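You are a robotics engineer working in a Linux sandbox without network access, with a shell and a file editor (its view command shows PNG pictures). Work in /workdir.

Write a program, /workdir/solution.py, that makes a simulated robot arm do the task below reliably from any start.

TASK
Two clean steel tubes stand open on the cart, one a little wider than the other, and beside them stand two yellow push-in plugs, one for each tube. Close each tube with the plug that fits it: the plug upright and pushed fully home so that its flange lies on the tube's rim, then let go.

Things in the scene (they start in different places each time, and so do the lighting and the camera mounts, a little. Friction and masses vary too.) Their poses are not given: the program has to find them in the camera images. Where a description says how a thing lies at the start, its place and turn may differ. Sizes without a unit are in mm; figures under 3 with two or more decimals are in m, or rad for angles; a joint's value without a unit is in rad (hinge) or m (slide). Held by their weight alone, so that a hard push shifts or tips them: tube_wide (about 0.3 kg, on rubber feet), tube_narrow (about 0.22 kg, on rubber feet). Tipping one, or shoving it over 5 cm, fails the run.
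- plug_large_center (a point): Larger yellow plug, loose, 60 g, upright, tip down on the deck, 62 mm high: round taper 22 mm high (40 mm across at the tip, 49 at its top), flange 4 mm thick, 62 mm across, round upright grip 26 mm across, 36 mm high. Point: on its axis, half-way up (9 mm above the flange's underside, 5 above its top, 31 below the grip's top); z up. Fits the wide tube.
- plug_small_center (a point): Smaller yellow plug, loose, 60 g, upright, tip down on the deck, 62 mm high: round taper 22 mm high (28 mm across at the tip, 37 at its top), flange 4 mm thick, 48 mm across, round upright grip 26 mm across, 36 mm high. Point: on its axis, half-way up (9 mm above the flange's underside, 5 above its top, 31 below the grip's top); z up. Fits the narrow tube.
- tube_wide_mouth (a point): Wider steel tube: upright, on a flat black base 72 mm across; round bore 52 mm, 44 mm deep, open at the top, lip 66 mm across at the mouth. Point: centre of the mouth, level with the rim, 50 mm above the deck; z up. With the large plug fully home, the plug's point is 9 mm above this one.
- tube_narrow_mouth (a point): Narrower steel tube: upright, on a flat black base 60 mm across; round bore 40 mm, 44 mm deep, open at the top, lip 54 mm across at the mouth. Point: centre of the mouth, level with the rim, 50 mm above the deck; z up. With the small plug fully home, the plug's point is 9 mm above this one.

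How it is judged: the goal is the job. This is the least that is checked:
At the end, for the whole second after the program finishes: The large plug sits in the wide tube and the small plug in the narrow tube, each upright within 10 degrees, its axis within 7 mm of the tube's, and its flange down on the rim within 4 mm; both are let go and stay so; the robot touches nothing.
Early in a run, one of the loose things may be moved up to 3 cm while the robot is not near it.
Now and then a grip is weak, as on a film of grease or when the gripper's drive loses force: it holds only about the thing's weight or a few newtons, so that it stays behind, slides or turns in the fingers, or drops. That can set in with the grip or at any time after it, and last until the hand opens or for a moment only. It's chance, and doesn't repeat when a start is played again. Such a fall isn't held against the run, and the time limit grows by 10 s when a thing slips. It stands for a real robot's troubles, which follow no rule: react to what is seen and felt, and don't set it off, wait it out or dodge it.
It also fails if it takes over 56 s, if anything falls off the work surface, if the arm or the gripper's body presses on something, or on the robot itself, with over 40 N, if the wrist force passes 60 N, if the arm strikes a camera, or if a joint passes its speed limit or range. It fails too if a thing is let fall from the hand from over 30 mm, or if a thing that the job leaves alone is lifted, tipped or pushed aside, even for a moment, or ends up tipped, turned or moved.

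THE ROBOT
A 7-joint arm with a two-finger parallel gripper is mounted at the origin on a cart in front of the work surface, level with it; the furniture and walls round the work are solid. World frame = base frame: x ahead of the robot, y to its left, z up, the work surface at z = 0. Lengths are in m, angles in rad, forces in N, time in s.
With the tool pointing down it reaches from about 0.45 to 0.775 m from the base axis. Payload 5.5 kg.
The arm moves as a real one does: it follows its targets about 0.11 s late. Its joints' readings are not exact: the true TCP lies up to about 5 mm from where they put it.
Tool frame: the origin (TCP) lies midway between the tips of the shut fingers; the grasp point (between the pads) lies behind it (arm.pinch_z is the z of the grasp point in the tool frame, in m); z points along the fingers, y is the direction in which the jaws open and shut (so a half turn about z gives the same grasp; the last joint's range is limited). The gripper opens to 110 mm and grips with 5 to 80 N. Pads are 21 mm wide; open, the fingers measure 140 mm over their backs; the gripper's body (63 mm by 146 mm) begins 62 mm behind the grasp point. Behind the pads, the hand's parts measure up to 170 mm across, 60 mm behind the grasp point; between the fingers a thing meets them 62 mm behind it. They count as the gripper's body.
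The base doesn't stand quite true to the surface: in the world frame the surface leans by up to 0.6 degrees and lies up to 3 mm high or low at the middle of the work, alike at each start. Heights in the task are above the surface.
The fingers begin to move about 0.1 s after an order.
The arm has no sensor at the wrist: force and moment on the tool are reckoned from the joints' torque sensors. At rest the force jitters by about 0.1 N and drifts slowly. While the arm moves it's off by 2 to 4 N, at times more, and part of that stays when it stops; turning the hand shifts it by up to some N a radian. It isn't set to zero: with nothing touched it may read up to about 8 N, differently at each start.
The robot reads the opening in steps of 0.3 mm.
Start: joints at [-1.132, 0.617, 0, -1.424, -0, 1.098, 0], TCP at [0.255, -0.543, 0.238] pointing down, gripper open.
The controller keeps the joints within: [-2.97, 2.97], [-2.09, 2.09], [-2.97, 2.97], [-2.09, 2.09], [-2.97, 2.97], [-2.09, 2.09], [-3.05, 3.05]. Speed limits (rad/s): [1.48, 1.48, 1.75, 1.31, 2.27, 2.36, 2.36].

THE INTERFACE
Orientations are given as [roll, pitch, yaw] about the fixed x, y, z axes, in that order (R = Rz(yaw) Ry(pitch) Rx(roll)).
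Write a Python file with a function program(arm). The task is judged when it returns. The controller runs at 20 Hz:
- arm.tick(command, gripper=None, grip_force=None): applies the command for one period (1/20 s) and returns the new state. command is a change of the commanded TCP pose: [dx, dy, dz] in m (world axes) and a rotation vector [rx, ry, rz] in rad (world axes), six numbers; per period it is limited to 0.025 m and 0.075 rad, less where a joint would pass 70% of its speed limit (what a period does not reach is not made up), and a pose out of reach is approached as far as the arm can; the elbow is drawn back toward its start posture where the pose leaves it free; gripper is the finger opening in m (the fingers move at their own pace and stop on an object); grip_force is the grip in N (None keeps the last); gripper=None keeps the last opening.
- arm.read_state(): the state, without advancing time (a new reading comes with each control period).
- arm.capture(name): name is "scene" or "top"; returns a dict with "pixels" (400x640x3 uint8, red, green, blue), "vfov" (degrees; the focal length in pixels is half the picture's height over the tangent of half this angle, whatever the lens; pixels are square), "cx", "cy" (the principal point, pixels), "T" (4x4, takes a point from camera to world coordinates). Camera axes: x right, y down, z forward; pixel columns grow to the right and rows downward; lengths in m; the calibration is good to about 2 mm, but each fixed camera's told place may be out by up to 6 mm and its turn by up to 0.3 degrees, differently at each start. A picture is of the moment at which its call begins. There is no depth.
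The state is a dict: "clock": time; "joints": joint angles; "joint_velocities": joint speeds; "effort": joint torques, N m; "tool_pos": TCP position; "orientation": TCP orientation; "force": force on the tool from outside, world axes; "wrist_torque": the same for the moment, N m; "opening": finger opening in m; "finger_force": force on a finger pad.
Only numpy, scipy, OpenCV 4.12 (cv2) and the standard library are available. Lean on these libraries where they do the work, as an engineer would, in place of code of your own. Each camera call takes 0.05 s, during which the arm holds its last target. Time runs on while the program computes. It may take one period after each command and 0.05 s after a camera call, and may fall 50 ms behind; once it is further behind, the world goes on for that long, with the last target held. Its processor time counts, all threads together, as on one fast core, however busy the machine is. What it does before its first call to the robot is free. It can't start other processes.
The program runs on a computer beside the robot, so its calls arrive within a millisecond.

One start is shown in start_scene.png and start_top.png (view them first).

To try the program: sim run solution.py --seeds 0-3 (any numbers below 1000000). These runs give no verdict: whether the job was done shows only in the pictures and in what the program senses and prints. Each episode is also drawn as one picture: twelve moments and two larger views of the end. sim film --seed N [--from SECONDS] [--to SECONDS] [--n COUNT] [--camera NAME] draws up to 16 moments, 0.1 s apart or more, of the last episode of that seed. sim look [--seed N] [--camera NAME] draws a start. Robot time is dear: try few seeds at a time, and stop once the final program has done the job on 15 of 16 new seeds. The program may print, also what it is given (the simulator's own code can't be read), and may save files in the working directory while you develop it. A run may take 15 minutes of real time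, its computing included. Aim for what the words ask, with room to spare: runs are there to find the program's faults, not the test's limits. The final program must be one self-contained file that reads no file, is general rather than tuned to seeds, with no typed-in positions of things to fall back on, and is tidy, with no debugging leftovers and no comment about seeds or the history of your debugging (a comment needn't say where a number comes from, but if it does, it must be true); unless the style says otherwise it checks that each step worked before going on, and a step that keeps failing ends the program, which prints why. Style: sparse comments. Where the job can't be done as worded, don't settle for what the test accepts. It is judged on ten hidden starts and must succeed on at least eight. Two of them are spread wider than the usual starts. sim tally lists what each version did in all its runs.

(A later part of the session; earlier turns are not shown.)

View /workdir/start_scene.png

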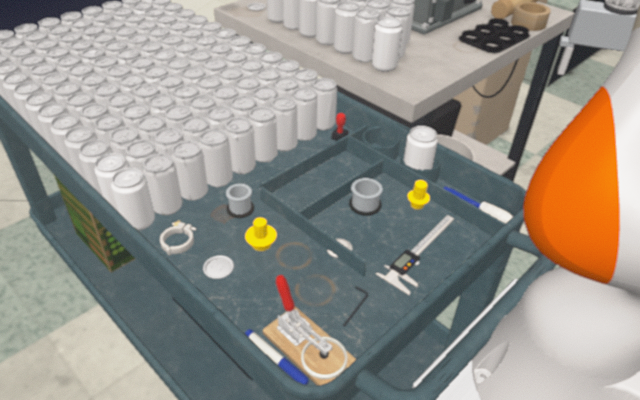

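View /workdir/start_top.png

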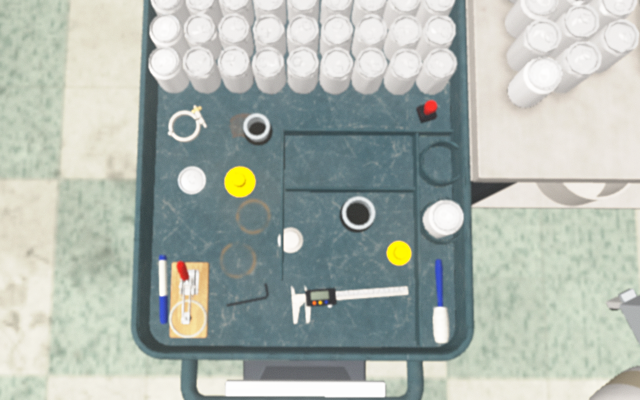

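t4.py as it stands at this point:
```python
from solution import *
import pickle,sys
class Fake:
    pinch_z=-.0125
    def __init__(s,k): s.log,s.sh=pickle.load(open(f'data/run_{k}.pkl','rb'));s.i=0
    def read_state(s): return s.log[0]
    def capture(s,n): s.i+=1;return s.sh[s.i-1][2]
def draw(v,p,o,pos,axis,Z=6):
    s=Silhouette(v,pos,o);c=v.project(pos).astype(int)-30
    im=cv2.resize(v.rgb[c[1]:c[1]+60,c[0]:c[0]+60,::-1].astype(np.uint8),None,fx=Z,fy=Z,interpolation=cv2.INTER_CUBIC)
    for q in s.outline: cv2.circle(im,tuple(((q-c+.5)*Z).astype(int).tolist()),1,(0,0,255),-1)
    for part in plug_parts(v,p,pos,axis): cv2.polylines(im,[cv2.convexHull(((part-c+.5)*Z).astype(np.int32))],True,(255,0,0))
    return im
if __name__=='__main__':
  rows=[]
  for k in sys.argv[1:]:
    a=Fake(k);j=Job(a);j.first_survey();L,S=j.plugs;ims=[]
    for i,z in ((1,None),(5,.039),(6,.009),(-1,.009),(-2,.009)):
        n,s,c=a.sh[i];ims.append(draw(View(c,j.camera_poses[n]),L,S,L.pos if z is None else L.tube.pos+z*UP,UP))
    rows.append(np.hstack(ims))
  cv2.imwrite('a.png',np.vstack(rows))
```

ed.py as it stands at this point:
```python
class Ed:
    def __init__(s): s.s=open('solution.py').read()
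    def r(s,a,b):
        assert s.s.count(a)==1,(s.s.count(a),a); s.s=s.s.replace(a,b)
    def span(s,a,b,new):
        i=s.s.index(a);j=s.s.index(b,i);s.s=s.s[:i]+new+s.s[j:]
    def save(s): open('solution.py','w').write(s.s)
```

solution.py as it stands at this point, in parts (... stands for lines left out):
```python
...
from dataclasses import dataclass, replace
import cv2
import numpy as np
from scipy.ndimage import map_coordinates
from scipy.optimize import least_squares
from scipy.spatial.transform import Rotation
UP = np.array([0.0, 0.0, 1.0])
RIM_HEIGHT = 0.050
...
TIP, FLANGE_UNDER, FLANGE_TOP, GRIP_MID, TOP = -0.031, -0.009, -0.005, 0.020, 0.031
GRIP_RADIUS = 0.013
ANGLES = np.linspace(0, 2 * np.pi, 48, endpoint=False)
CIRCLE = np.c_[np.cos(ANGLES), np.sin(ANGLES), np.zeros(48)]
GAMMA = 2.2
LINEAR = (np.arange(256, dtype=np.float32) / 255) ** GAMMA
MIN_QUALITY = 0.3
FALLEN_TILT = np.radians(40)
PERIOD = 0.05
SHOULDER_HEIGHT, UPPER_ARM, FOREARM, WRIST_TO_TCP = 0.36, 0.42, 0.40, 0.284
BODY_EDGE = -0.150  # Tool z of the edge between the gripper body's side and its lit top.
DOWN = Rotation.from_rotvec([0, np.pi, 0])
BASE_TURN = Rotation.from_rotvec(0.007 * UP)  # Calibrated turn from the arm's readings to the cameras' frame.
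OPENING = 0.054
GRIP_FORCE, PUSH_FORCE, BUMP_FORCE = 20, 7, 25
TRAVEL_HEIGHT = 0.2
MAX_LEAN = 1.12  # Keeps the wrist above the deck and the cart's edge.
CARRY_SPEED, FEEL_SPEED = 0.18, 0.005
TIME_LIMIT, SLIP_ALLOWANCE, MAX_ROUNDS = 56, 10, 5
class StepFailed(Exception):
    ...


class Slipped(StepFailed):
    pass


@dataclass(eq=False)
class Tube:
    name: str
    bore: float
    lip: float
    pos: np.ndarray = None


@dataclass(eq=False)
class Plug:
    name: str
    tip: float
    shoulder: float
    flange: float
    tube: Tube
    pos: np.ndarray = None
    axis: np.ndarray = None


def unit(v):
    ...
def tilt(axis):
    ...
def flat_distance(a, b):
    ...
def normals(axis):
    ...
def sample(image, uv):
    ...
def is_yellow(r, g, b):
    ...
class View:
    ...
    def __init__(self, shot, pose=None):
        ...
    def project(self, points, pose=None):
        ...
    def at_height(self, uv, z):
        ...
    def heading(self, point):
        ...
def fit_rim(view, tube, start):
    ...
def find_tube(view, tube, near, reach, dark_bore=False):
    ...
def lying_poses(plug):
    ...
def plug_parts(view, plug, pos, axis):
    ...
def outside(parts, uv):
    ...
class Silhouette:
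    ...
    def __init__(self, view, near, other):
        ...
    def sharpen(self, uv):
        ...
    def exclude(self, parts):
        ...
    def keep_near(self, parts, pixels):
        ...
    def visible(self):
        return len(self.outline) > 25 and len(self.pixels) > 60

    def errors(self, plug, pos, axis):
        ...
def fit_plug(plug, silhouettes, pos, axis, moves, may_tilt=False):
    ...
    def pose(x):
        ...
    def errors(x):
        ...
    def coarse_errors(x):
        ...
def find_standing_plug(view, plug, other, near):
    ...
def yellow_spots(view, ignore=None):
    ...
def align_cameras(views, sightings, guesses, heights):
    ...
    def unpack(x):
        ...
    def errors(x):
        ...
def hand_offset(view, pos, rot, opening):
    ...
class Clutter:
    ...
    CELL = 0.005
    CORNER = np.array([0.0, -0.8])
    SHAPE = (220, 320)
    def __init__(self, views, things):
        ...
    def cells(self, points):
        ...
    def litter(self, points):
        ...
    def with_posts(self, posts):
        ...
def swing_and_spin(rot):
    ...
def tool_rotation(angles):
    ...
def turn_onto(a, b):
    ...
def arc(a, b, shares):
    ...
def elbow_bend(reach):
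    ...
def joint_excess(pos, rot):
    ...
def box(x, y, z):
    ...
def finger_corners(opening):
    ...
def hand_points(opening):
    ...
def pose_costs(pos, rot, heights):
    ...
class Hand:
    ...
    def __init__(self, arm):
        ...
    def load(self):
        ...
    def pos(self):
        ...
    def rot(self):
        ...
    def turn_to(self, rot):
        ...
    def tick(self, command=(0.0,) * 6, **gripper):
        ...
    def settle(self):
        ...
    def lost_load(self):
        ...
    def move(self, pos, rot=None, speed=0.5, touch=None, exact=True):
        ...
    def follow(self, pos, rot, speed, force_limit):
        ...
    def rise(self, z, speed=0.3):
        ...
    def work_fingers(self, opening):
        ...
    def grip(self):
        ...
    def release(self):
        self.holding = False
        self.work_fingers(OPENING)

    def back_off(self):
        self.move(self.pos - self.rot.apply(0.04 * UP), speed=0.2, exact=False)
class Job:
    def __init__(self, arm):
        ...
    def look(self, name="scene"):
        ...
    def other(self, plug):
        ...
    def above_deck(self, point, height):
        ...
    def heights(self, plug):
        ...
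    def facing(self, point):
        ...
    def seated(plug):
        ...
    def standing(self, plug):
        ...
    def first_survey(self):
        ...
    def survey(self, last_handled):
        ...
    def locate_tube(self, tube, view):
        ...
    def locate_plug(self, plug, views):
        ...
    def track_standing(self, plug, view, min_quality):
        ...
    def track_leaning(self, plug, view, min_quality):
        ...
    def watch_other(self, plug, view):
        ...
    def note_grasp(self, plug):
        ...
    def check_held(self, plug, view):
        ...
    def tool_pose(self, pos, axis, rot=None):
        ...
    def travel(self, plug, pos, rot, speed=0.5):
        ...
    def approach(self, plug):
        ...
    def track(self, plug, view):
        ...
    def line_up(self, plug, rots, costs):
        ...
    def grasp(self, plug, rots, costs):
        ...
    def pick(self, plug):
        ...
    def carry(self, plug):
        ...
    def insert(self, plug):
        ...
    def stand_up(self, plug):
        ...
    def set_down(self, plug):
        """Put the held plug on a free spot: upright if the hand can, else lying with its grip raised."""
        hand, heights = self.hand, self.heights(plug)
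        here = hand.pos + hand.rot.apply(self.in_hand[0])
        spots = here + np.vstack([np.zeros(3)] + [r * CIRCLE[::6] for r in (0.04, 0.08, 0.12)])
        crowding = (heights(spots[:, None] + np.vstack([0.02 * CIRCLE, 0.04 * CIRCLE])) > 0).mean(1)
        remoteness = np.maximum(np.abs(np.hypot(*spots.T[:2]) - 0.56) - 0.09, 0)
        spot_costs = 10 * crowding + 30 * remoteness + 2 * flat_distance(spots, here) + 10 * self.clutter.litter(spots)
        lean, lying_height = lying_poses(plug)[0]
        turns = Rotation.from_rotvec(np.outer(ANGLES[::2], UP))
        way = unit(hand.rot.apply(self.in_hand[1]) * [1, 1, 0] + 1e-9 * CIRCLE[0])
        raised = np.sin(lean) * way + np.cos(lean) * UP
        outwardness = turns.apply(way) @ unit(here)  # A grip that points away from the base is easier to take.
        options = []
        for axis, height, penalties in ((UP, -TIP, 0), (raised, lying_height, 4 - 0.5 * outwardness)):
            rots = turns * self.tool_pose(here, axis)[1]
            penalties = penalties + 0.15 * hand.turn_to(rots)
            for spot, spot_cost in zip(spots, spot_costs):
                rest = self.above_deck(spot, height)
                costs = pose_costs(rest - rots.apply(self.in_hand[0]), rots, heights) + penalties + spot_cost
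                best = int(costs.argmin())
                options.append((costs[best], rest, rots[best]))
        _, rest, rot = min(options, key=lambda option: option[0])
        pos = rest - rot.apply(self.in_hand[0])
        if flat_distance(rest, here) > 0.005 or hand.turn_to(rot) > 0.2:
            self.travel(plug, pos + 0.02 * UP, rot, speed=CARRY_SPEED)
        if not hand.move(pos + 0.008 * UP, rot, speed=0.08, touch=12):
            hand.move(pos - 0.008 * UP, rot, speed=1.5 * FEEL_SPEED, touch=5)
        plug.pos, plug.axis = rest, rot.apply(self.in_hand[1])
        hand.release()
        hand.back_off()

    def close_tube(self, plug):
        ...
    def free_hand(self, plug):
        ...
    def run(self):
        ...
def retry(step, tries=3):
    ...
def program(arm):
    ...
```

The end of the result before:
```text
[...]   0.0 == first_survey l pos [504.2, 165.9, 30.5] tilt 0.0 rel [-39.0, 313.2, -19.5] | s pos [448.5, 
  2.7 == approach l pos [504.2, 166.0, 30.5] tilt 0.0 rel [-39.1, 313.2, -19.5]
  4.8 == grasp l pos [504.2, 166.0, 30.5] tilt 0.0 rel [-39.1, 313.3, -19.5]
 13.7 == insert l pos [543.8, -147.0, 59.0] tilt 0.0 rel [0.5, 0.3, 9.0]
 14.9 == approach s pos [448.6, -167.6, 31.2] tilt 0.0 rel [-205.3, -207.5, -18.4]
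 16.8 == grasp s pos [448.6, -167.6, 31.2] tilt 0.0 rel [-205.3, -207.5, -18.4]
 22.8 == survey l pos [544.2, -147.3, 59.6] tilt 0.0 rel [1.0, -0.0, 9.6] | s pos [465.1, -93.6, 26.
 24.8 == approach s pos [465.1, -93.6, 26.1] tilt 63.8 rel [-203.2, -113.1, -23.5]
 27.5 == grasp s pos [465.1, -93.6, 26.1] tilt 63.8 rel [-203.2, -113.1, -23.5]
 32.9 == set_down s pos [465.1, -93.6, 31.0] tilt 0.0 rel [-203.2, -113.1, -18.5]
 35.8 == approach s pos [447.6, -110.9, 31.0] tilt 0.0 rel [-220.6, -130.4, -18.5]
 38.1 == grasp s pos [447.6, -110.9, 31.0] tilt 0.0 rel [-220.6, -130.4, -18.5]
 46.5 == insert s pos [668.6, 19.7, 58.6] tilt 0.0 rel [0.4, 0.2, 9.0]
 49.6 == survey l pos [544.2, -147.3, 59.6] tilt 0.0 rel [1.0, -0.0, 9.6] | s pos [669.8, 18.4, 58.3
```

```bash
cd /workdir; sim film --seed 13 --from 30.3 --to 35.8 --n 12; ls -t pics | head -1 | xargs -I{} cp pics/{} a.png; python3 -c "
from t4 import *
a=Fake('3455985')
for s in a.log[::4]:
  if 35.8>s['clock']>30: print('%.2f'%s['clock'],(s['tool_pos']*1e3).round(1),swing_and_spin(Rotation.from_euler('xyz',s['orientation'])).round(2),s['force'].round(),round(s['opening'],4),round(s['finger_force'],1))
"
```

View /workdir/a.png

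```text
picture: /workdir/pics/part_1_13.png
30.10 [ 454.4 -104.6   78.7] [-0.67  0.77  0.72] [ 6.  3. -0.] 0.0257 20.0
30.30 [ 454.4 -104.6   78. ] [-0.67  0.77  0.72] [6. 3. 1.] 0.0257 20.0
30.50 [ 454.5 -104.6   65.2] [-0.67  0.77  0.72] [6. 3. 0.] 0.0257 20.0
30.70 [ 454.3 -104.6   52.6] [-0.67  0.77  0.72] [ 6.  3. -1.] 0.0257 20.0
30.90 [ 454.4 -104.6   51.7] [-0.67  0.77  0.72] [6. 3. 1.] 0.0257 20.0
31.10 [ 454.4 -104.6   50.6] [-0.67  0.77  0.72] [6. 3. 1.] 0.0257 20.0
31.30 [ 454.4 -104.6   49.1] [-0.67  0.77  0.72] [6. 2. 0.] 0.0257 20.0
31.50 [ 454.4 -104.6   47.6] [-0.67  0.77  0.72] [6. 2. 1.] 0.0257 20.0
31.70 [ 454.4 -104.7   46.3] [-0.67  0.77  0.72] [7. 3. 8.] 0.0257 20.0
31.90 [ 454.4 -104.7   46.3] [-0.68  0.77  0.72] [7. 3. 6.] 0.0257 20.0
32.10 [ 454.4 -104.6   46.1] [-0.67  0.77  0.72] [7. 2. 1.] 0.0471 0.0
32.30 [ 454.8 -104.3   46.5] [-0.67  0.77  0.72] [6. 1. 1.] 0.0538 0.0
32.50 [465.4 -95.5  54.9] [-0.67  0.77  0.72] [6. 3. 1.] 0.0541 0.0
32.70 [478.7 -83.6  65.5] [-0.67  0.77  0.72] [7. 4. 2.] 0.0541 0.0
32.90 [480.2 -82.2  66.8] [-0.67  0.77  0.72] [6. 3. 1.] 0.0541 0.0
33.10 [480.1 -82.2  73.2] [-0.67  0.77  0.72] [ 7.  4. -1.] 0.0541 0.0
33.30 [480.4 -82.1  92.5] [-0.67  0.77  0.72] [6. 4. 2.] 0.0541 0.0
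33.50 [480.2 -82.1  95.2] [-0.67  0.77  0.72] [6. 3. 0.] 0.0541 0.0
33.70 [480.1 -82.2  95.1] [-0.67  0.77  0.71] [ 6.  4. -0.] 0.0541 0.0
33.90 [479.2 -83.   95.6] [-0.64  0.73  0.62] [7. 4. 1.] 0.0541 0.0
34.10 [477.4 -84.7  96.7] [-0.57  0.65  0.45] [6. 4. 1.] 0.0541 0.0
34.30 [475.1 -86.8  98. ] [-0.48  0.55  0.24] [4. 5. 1.] 0.0541 0.0
34.50 [472.8 -88.8  99.3] [-0.39  0.45  0.02] [1. 3. 1.] 0.0541 0.0
34.70 [470.5 -90.7 100.6] [-0.3   0.35 -0.19] [2. 4. 1.] 0.0541 0.0
34.90 [468.2 -92.7 101.8] [-0.22  0.25 -0.41] [3. 4. 1.] 0.0541 0.0
35.10 [465.9 -94.5 103.1] [-0.13  0.15 -0.62] [ 1.  4. -0.] 0.0541 0.0
35.30 [463.8 -96.4 104.3] [-0.05  0.06 -0.81] [-1.  3.  1.] 0.0541 0.0
35.50 [462.6 -97.5 105. ] [-0.01  0.01 -0.92] [0. 4. 1.] 0.0541 0.0
35.70 [462.4 -97.6 105.2] [-0.    0.   -0.94] [0. 4. 1.] 0.0541 0.0
```

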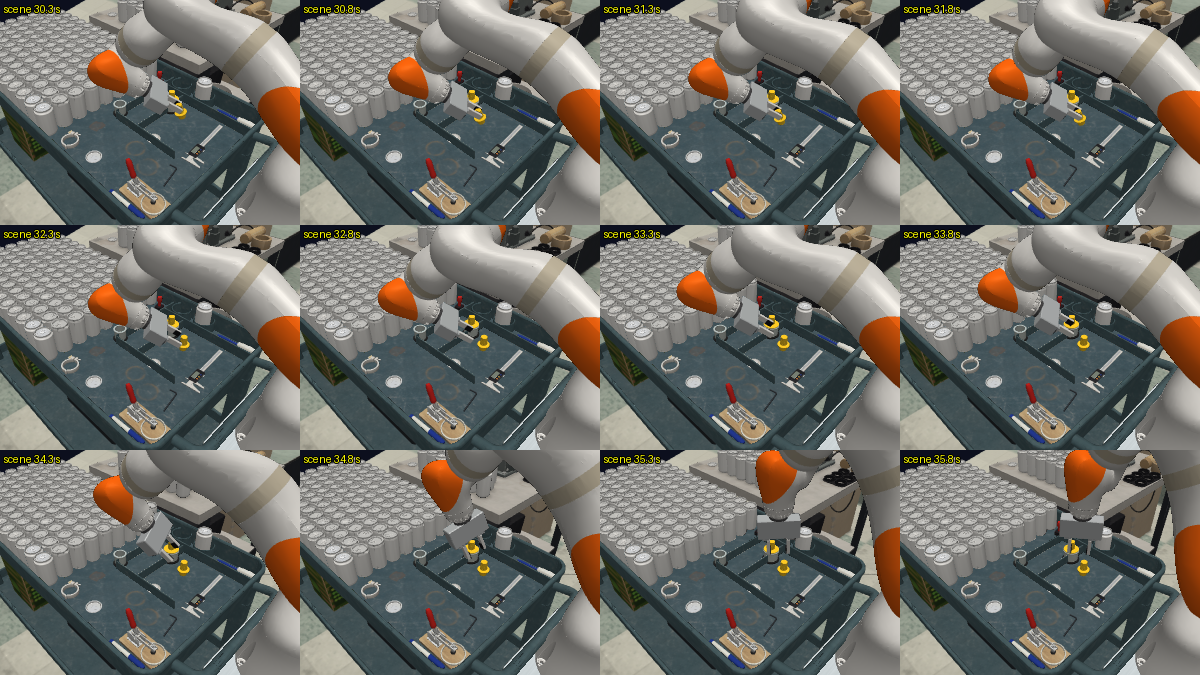

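```bash
cd /workdir; python3 - <<'E'
from ed import *
e=Ed()
e.r('''        plug.pos, plug.axis = rest, rot''','''        hand.move(hand.pos + 0.0007 * UP)  # A plug let go under load skips away.
        plug.pos, plug.axis = rest, rot''')
e.r('''        self.work_fingers(OPENING)
''','''        self.work_fingers(OPENING)
        if self.state["opening"] < OPENING - 0.015:
            raise StepFailed("the fingers do not open")
''')
e.r('''class Tube:
''','''class Tube:
    """Sizes are radii; pos is the centre of the mouth."""

''')
e.r('''class Plug:
''','''class Plug:
    """Sizes are radii; pos is the centre, and axis points from tip to grip."""

''')
e.save()
E
sim run solution.py --seeds 1000-1015 | tee final.txt | grep -v -e drawn -e printed; python3 - <<'E'
import re,cv2,numpy as np
ims=[cv2.imread(f)[810:1010,720:1080] for f in re.findall(r'picture: (\S+)',open('/workdir/final.txt').read())]
cv2.imwrite('/workdir/a.png',cv2.resize(np.vstack([np.hstack(ims[i:i+4]) for i in range(0,16,4)]),None,fx=1.3,fy=1.3,interpolation=cv2.INTER_CUBIC))
E
```

View /workdir/a.png

```text
seed 1000: ran (29.76 s, 0.11 s of it while the program computed)
  peaks (forces smoothed over 0.04 s; joint_speed as a share of its limit): {'wrist_N': 11.31, 'joint_speed': 0.69}
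    Both tubes are closed.
seed 1001: ran (28.63 s, 0.13 s of it while the program computed)
  peaks (forces smoothed over 0.04 s; joint_speed as a share of its limit): {'wrist_N': 11.37, 'joint_speed': 0.69}
    Both tubes are closed.
seed 1002: ran (28.86 s, 0.11 s of it while the program computed)
  peaks (forces smoothed over 0.04 s; joint_speed as a share of its limit): {'wrist_N': 14.56, 'joint_speed': 0.53}
    Both tubes are closed.
seed 1003: ran (30.46 s, 0.11 s of it while the program computed)
  peaks (forces smoothed over 0.04 s; joint_speed as a share of its limit): {'wrist_N': 14.49, 'joint_speed': 0.51}
    Both tubes are closed.
seed 1004: ran (28.77 s, 0.12 s of it while the program computed)
  peaks (forces smoothed over 0.04 s; joint_speed as a share of its limit): {'wrist_N': 14.47, 'joint_speed': 0.53}
    Both tubes are closed.
seed 1005: ran (30.15 s, 0.15 s of it while the program computed)
  peaks (forces smoothed over 0.04 s; joint_speed as a share of its limit): {'wrist_N': 10.24, 'joint_speed': 0.59}
    Both tubes are closed.
seed 1006: ran (29.52 s, 0.12 s of it while the program computed)
  peaks (forces smoothed over 0.04 s; joint_speed as a share of its limit): {'wrist_N': 13.24, 'joint_speed': 0.67}
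    Both tubes are closed.
seed 1007: ran (27.82 s, 0.12 s of it while the program computed)
  peaks (forces smoothed over 0.04 s; joint_speed as a share of its limit): {'wrist_N': 14.0, 'joint_speed': 0.57}
    Both tubes are closed.
seed 1008: ran (29.52 s, 0.12 s of it while the program computed)
  peaks (forces smoothed over 0.04 s; joint_speed as a share of its limit): {'wrist_N': 17.24, 'joint_speed': 0.53}
    Both tubes are closed.
seed 1009: ran (30.5 s, 0.1 s of it while the program computed)
  peaks (forces smoothed over 0.04 s; joint_speed as a share of its limit): {'wrist_N': 13.11, 'joint_speed': 0.53}
    Both tubes are closed.
seed 1010: ran (30.52 s, 0.12 s of it while the program computed)
  peaks (forces smoothed over 0.04 s; joint_speed as a share of its limit): {'wrist_N': 9.57, 'joint_speed': 0.7}
    Both tubes are closed.
seed 1011: ran (51.54 s, 0.09 s of it while the program computed)
  peaks (forces smoothed over 0.04 s; joint_speed as a share of its limit): {'wrist_N': 8.62, 'joint_speed': 0.6}
    At 25.3 s: the small plug is not seen in the hand.
    Both tubes are closed.
seed 1012: ran (29.51 s, 0.11 s of it while the program computed)
  peaks (forces smoothed over 0.04 s; joint_speed as a share of its limit): {'wrist_N': 17.96, 'joint_speed': 0.53}
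    Both tubes are closed.
seed 1013: ran (28.16 s, 0.11 s of it while the program computed)
  peaks (forces smoothed over 0.04 s; joint_speed as a share of its limit): {'wrist_N': 9.6, 'joint_speed': 0.7}
    Both tubes are closed.
seed 1014: ran (29.72 s, 0.12 s of it while the program computed)
  peaks (forces smoothed over 0.04 s; joint_speed as a share of its limit): {'wrist_N': 14.85, 'joint_speed': 0.53}
    Both tubes are closed.
seed 1015: ran (29.17 s, 0.12 s of it while the program computed)
  peaks (forces smoothed over 0.04 s; joint_speed as a share of its limit): {'wrist_N': 14.98, 'joint_speed': 0.7}
    Both tubes are closed.
16 run
```

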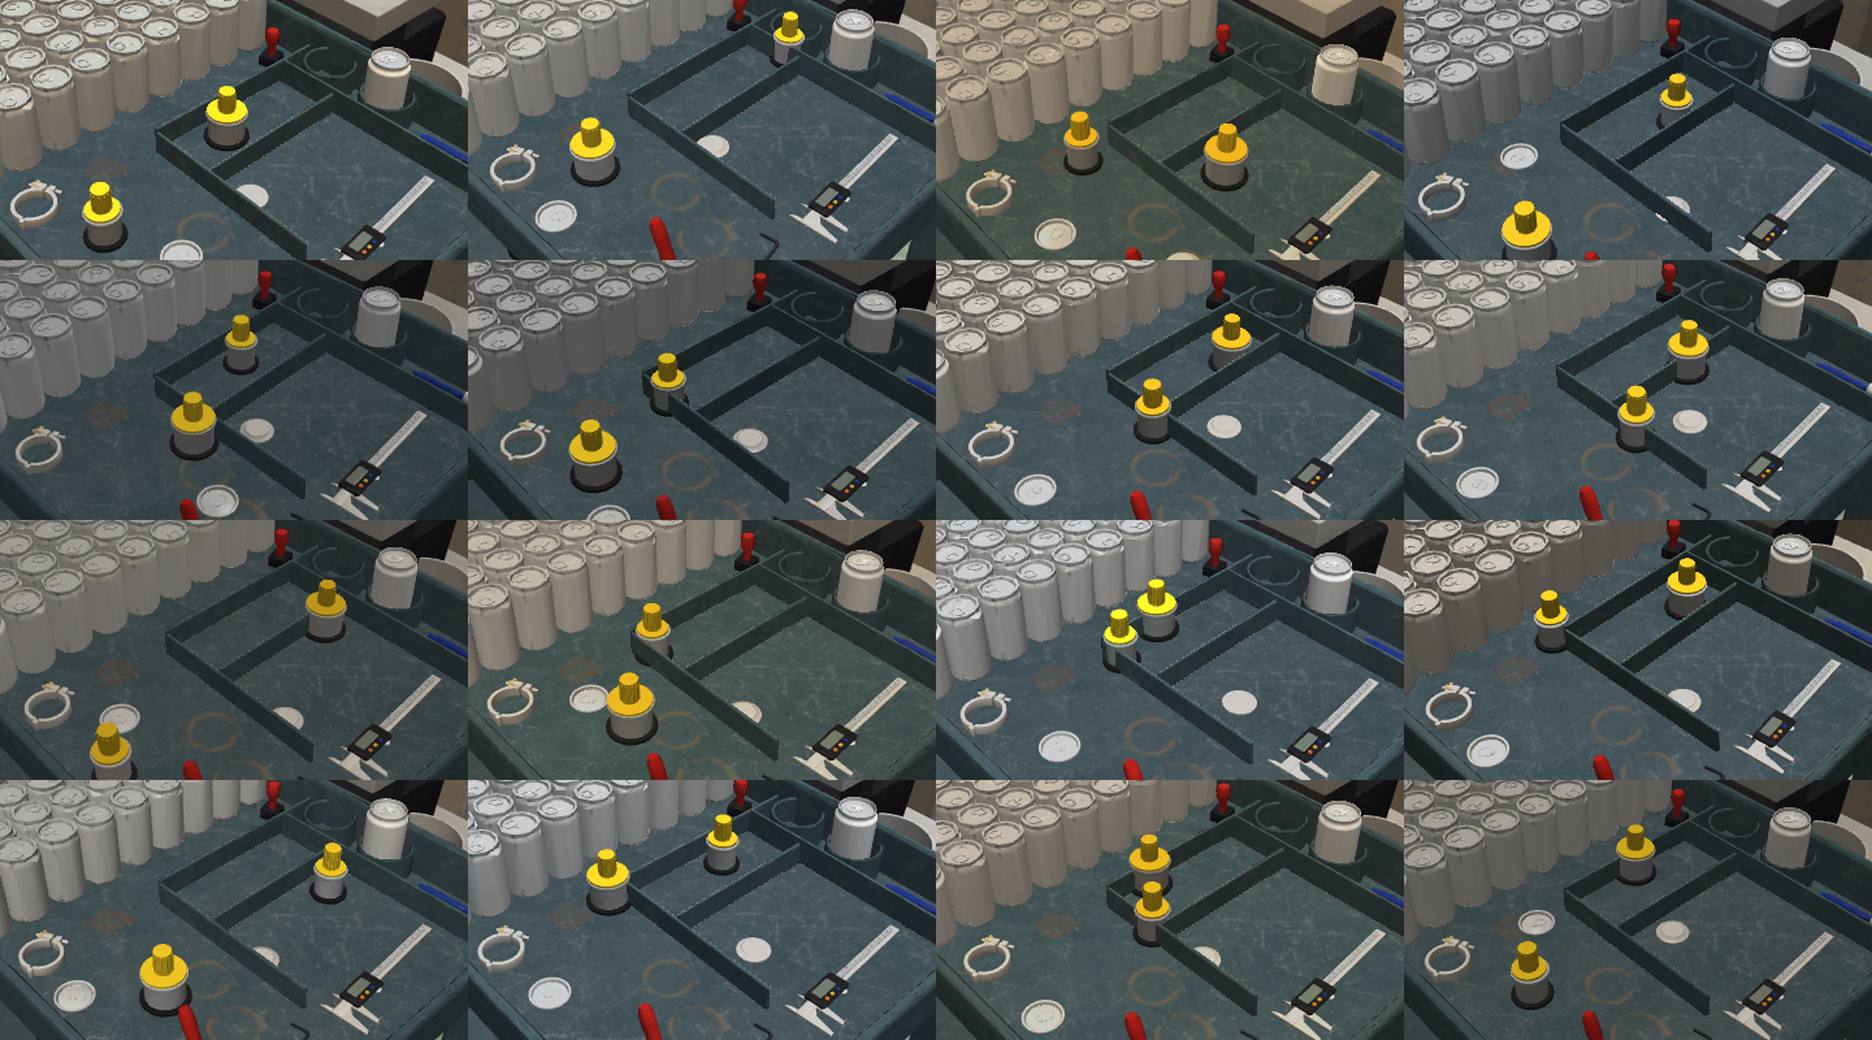

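```bash
cd /workdir; sim film --seed 1011 --from 19 --to 49 --n 16; ls -t pics | head -1 | xargs -I{} cp pics/{} a.png; sim tally | tail -8; python3 - <<'E'
from t4 import *
import glob
o=[]
for f in glob.glob('data/run_*'):
    a=Fake(f[9:-4]);j=Job(a);j.first_survey();L,S=j.plugs;n,s,c=a.sh[-3]
    if n!='scene' or a.sh[-2][0]!='top':continue
    j.hand.state=s;h=j.hand;v=View(c,j.camera_poses[n]);r=hand_offset(v,h.pos,h.rot,s['opening'])
    if r is not None:h.offset=r
    L.pos=L.tube.pos+.009*UP
    si=Silhouette(v,h.pos,L);si.exclude(v.project(h.pos+finger_corners(s['opening'])@h.rot.as_matrix().T));o.append((len(si.outline),len(si.pixels),round(float(h.turn_to(j.facing(h.pos))),2)))
print(sorted(o))
E
```

View /workdir/a.png

```text
picture: /workdir/pics/part_2_1011.png
version 8, inj2.py: 3 runs, on seeds 11-13; peak wrist force 20 N, highest fall 60 mm, largest shift of a thing to be left alone 0 mm
version 9, inj2.py: 3 runs, on seeds 12-14; peak wrist force 34 N, highest fall 126 mm, largest shift of a thing to be left alone 0 mm
version 10, dev.py: 1 runs, on seeds 12; peak wrist force 19 N, highest fall 0 mm, largest shift of a thing to be left alone 0 mm
version 11, dev.py: 6 runs, on seeds 12-17; peak wrist force 66 N, highest fall 0 mm, largest shift of a thing to be left alone 0 mm
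version 12, dev.py: 7 runs, on seeds 16,18-23; peak wrist force 15 N, highest fall 0 mm, largest shift of a thing to be left alone 0 mm
version 13, dev.py: 6 runs, on seeds 516,519,525,530-531,537; peak wrist force 17 N, highest fall 0 mm, largest shift of a thing to be left alone 0 mm
version 14, inj2.py: 3 runs, on seeds 13-15; peak wrist force 17 N, highest fall 70 mm, largest shift of a thing to be left alone 4 mm
version 15, solution.py as it stands: 16 runs, on seeds 1000-1015; peak wrist force 18 N, highest fall 0 mm, largest shift of a thing to be left alone 0 mm
[(29, 173, 0.52), (31, 122, 0.79), (31, 210, 0.0), (32, 214, 0.01), (32, 242, 0.0), (33, 215, 0.01), (33, 224, 0.01), (34, 230, 0.02), (35, 255, 0.01), (35, 259, 0.0), (36, 253, 0.01), (36, 254, 0.01), (36, 262, 0.0), (36, 263, 0.0), (36, 285, 0.0), (37, 287, 0.01), (37, 300, 0.01), (39, 309, 0.02), (39, 321, 0.01), (40, 264, 0.01), (40, 336, 0.02), (41, 289, 0.0), (41, 331, 0.01), (41, 331, 0.01), (44, 371, 0.0), (44, 380, 0.0), (45, 399, 0.01), (49, 449, 0.0), (78, 440, 0.52)]
```

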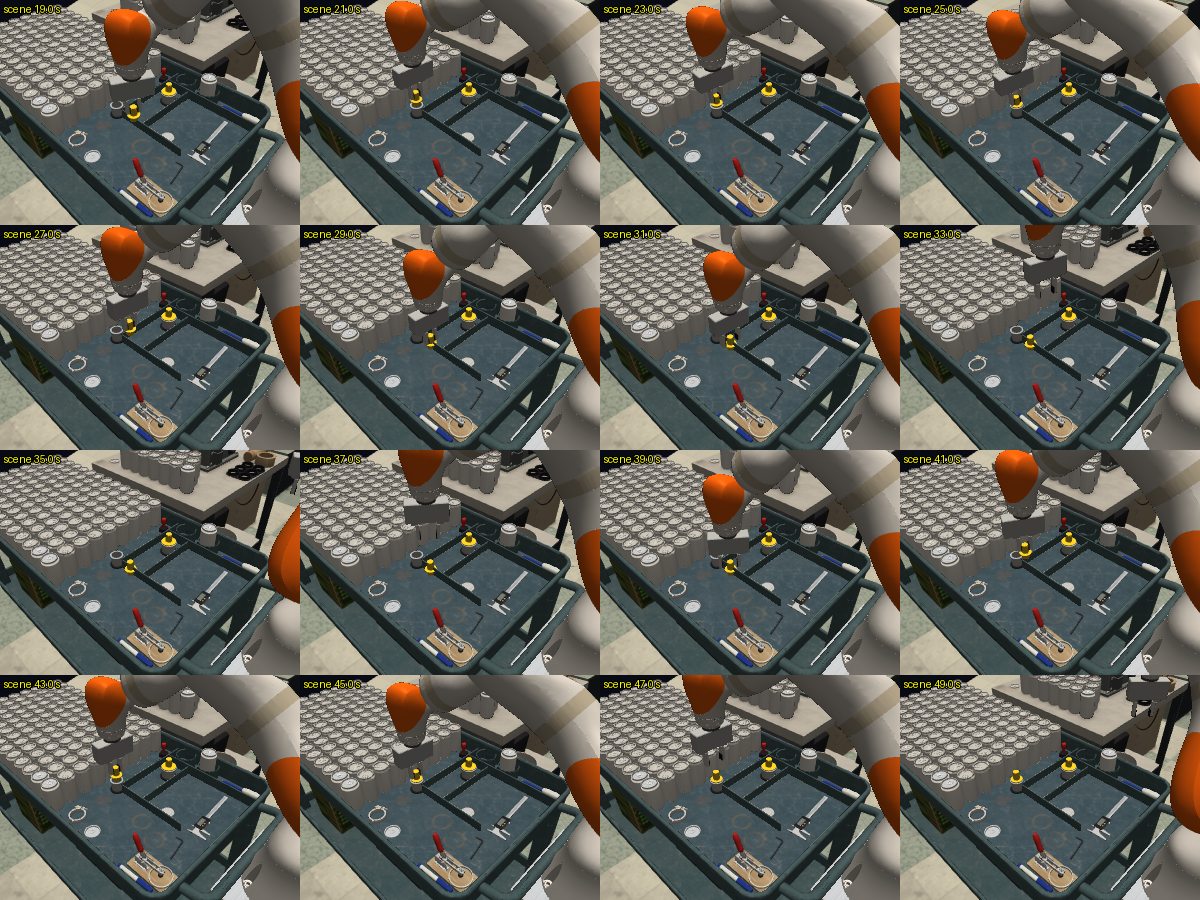

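```bash
cd /workdir; sed -i 's/len(self.outline) > 25 and len(self.pixels) > 60/len(self.outline) > 12 and len(self.pixels) > 40/' solution.py; sim run solution.py --seeds 1011 | grep -v -e drawn -e printed; sim run solution.py --seeds 2000-2015 | tee final.txt | grep -v -e drawn -e printed | sed 's/peaks (.*limit)://'; sim tally | tail -1; python3 - <<'E'
import re,cv2,numpy as np
ims=[cv2.imread(f)[815:1035,720:1080] for f in re.findall(r'picture: (\S+)',open('/workdir/final.txt').read())]
cv2.imwrite('/workdir/a.png',cv2.resize(np.vstack([np.hstack(ims[i:i+4]) for i in range(0,16,4)]),None,fx=1.3,fy=1.3,interpolation=cv2.INTER_CUBIC))
E
```

View /workdir/a.png

```text
seed 1011: ran (28.52 s, 0.12 s of it while the program computed)
  peaks (forces smoothed over 0.04 s; joint_speed as a share of its limit): {'wrist_N': 11.7, 'joint_speed': 0.6}
    Both tubes are closed.
1 run
seed 2000: ran (32.33 s, 0.13 s of it while the program computed)
   {'wrist_N': 13.99, 'joint_speed': 0.69}
    Both tubes are closed.
seed 2001: ran (31.27 s, 0.12 s of it while the program computed)
   {'wrist_N': 14.88, 'joint_speed': 0.7}
    Both tubes are closed.
seed 2002: ran (29.18 s, 0.13 s of it while the program computed)
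   {'wrist_N': 15.48, 'joint_speed': 0.69}
    Both tubes are closed.
seed 2003: ran (28.92 s, 0.12 s of it while the program computed)
   {'wrist_N': 12.63, 'joint_speed': 0.55}
    Both tubes are closed.
seed 2004: ran (30.12 s, 0.12 s of it while the program computed)
   {'wrist_N': 13.93, 'joint_speed': 0.54}
    Both tubes are closed.
seed 2005: ran (28.35 s, 0.15 s of it while the program computed)
   {'wrist_N': 11.41, 'joint_speed': 0.53}
    Both tubes are closed.
seed 2006: ran (28.97 s, 0.12 s of it while the program computed)
   {'wrist_N': 12.74, 'joint_speed': 0.66}
    Both tubes are closed.
seed 2007: ran (28.37 s, 0.12 s of it while the program computed)
   {'wrist_N': 17.36, 'joint_speed': 0.53}
    Both tubes are closed.
seed 2008: ran (28.08 s, 0.13 s of it while the program computed)
   {'wrist_N': 15.1, 'joint_speed': 0.64}
    Both tubes are closed.
seed 2009: ran (30.42 s, 0.12 s of it while the program computed)
   {'wrist_N': 13.02, 'joint_speed': 0.5}
    Both tubes are closed.
seed 2010: ran (28.92 s, 0.12 s of it while the program computed)
   {'wrist_N': 13.54, 'joint_speed': 0.56}
    Both tubes are closed.
seed 2011: ran (29.61 s, 0.11 s of it while the program computed)
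   {'wrist_N': 12.76, 'joint_speed': 0.53}
    Both tubes are closed.
seed 2012: ran (28.61 s, 0.11 s of it while the program computed)
   {'wrist_N': 11.14, 'joint_speed': 0.63}
    Both tubes are closed.
seed 2013: ran (30.41 s, 0.11 s of it while the program computed)
   {'wrist_N': 12.8, 'joint_speed': 0.53}
    Both tubes are closed.
seed 2014: ran (28.78 s, 0.13 s of it while the program computed)
   {'wrist_N': 14.68, 'joint_speed': 0.53}
    Both tubes are closed.
seed 2015: ran (30.17 s, 0.12 s of it while the program computed)
   {'wrist_N': 14.36, 'joint_speed': 0.57}
    Both tubes are closed.
16 run
version 16, solution.py as it stands: 17 runs, on seeds 1011,2000-2015; peak wrist force 17 N, highest fall 0 mm, largest shift of a thing to be left alone 0 mm
```

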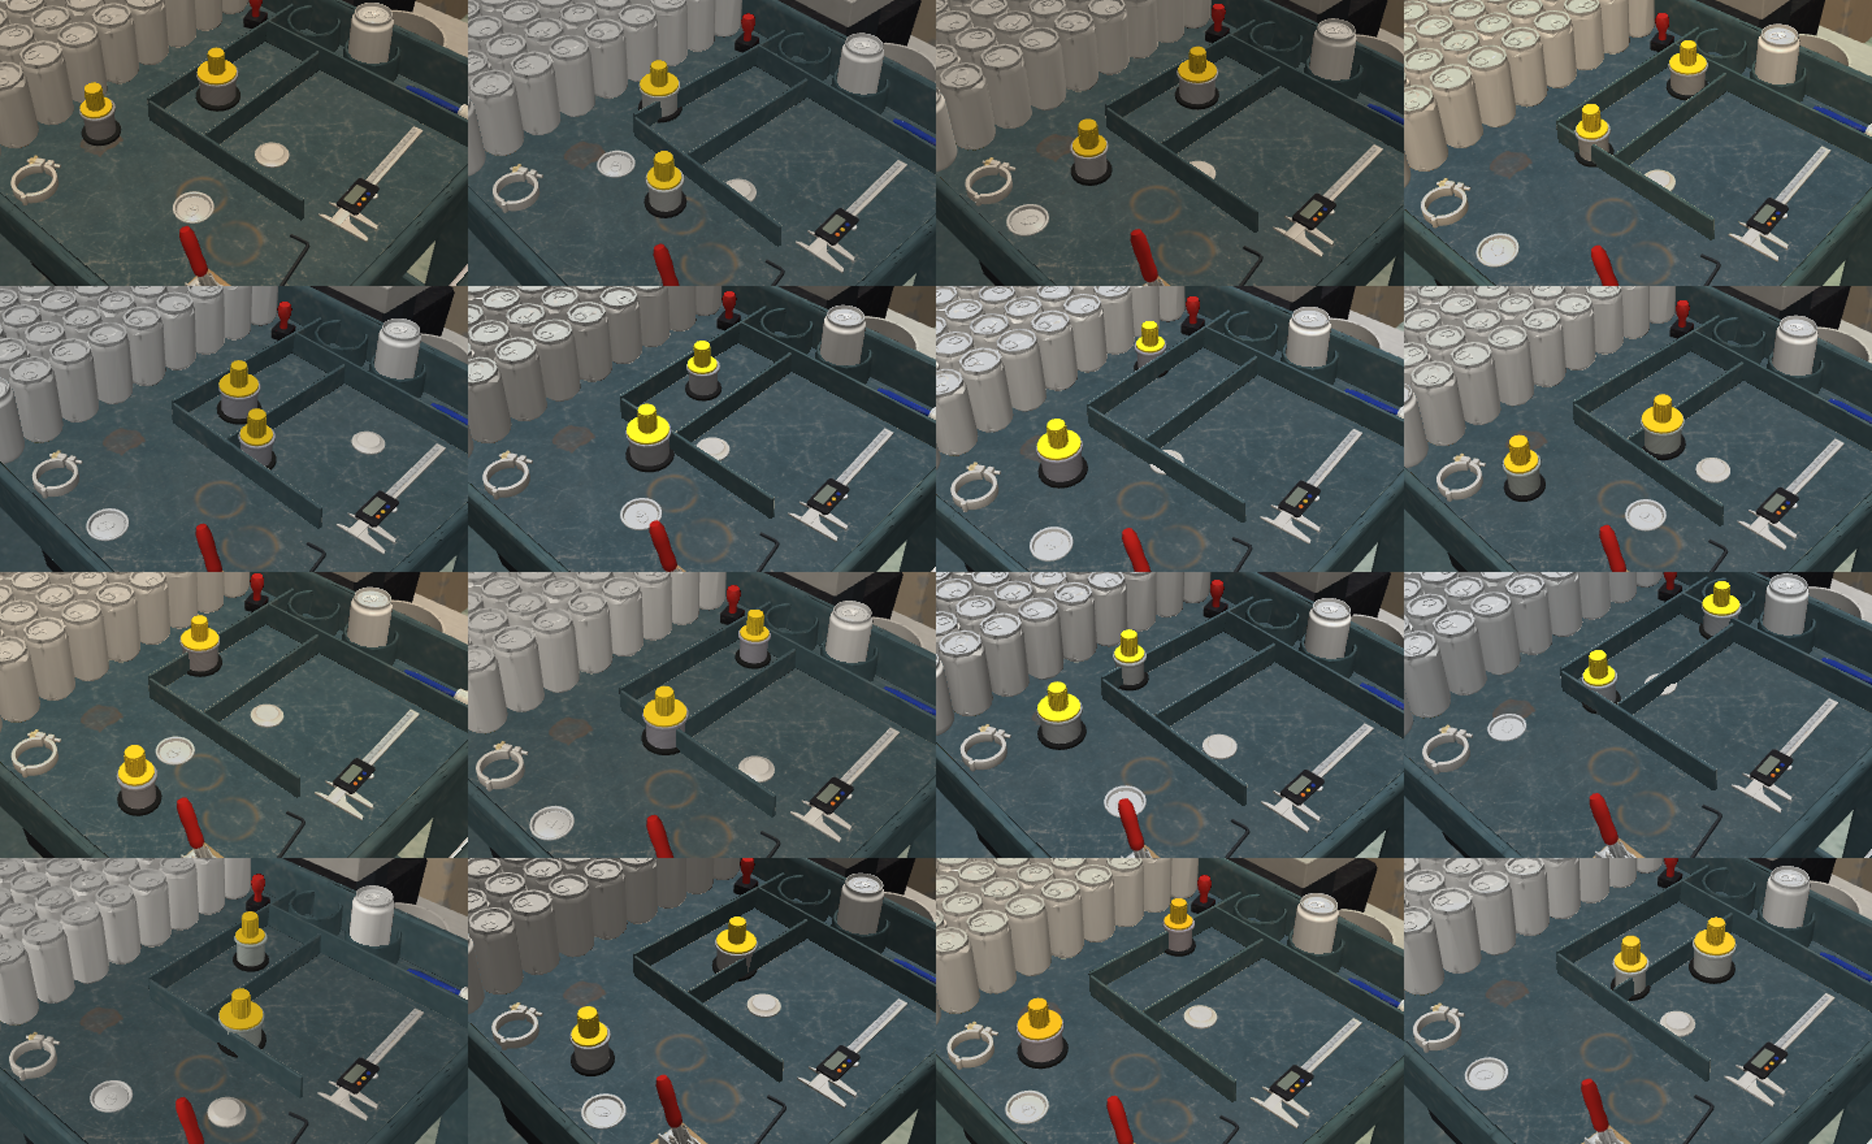

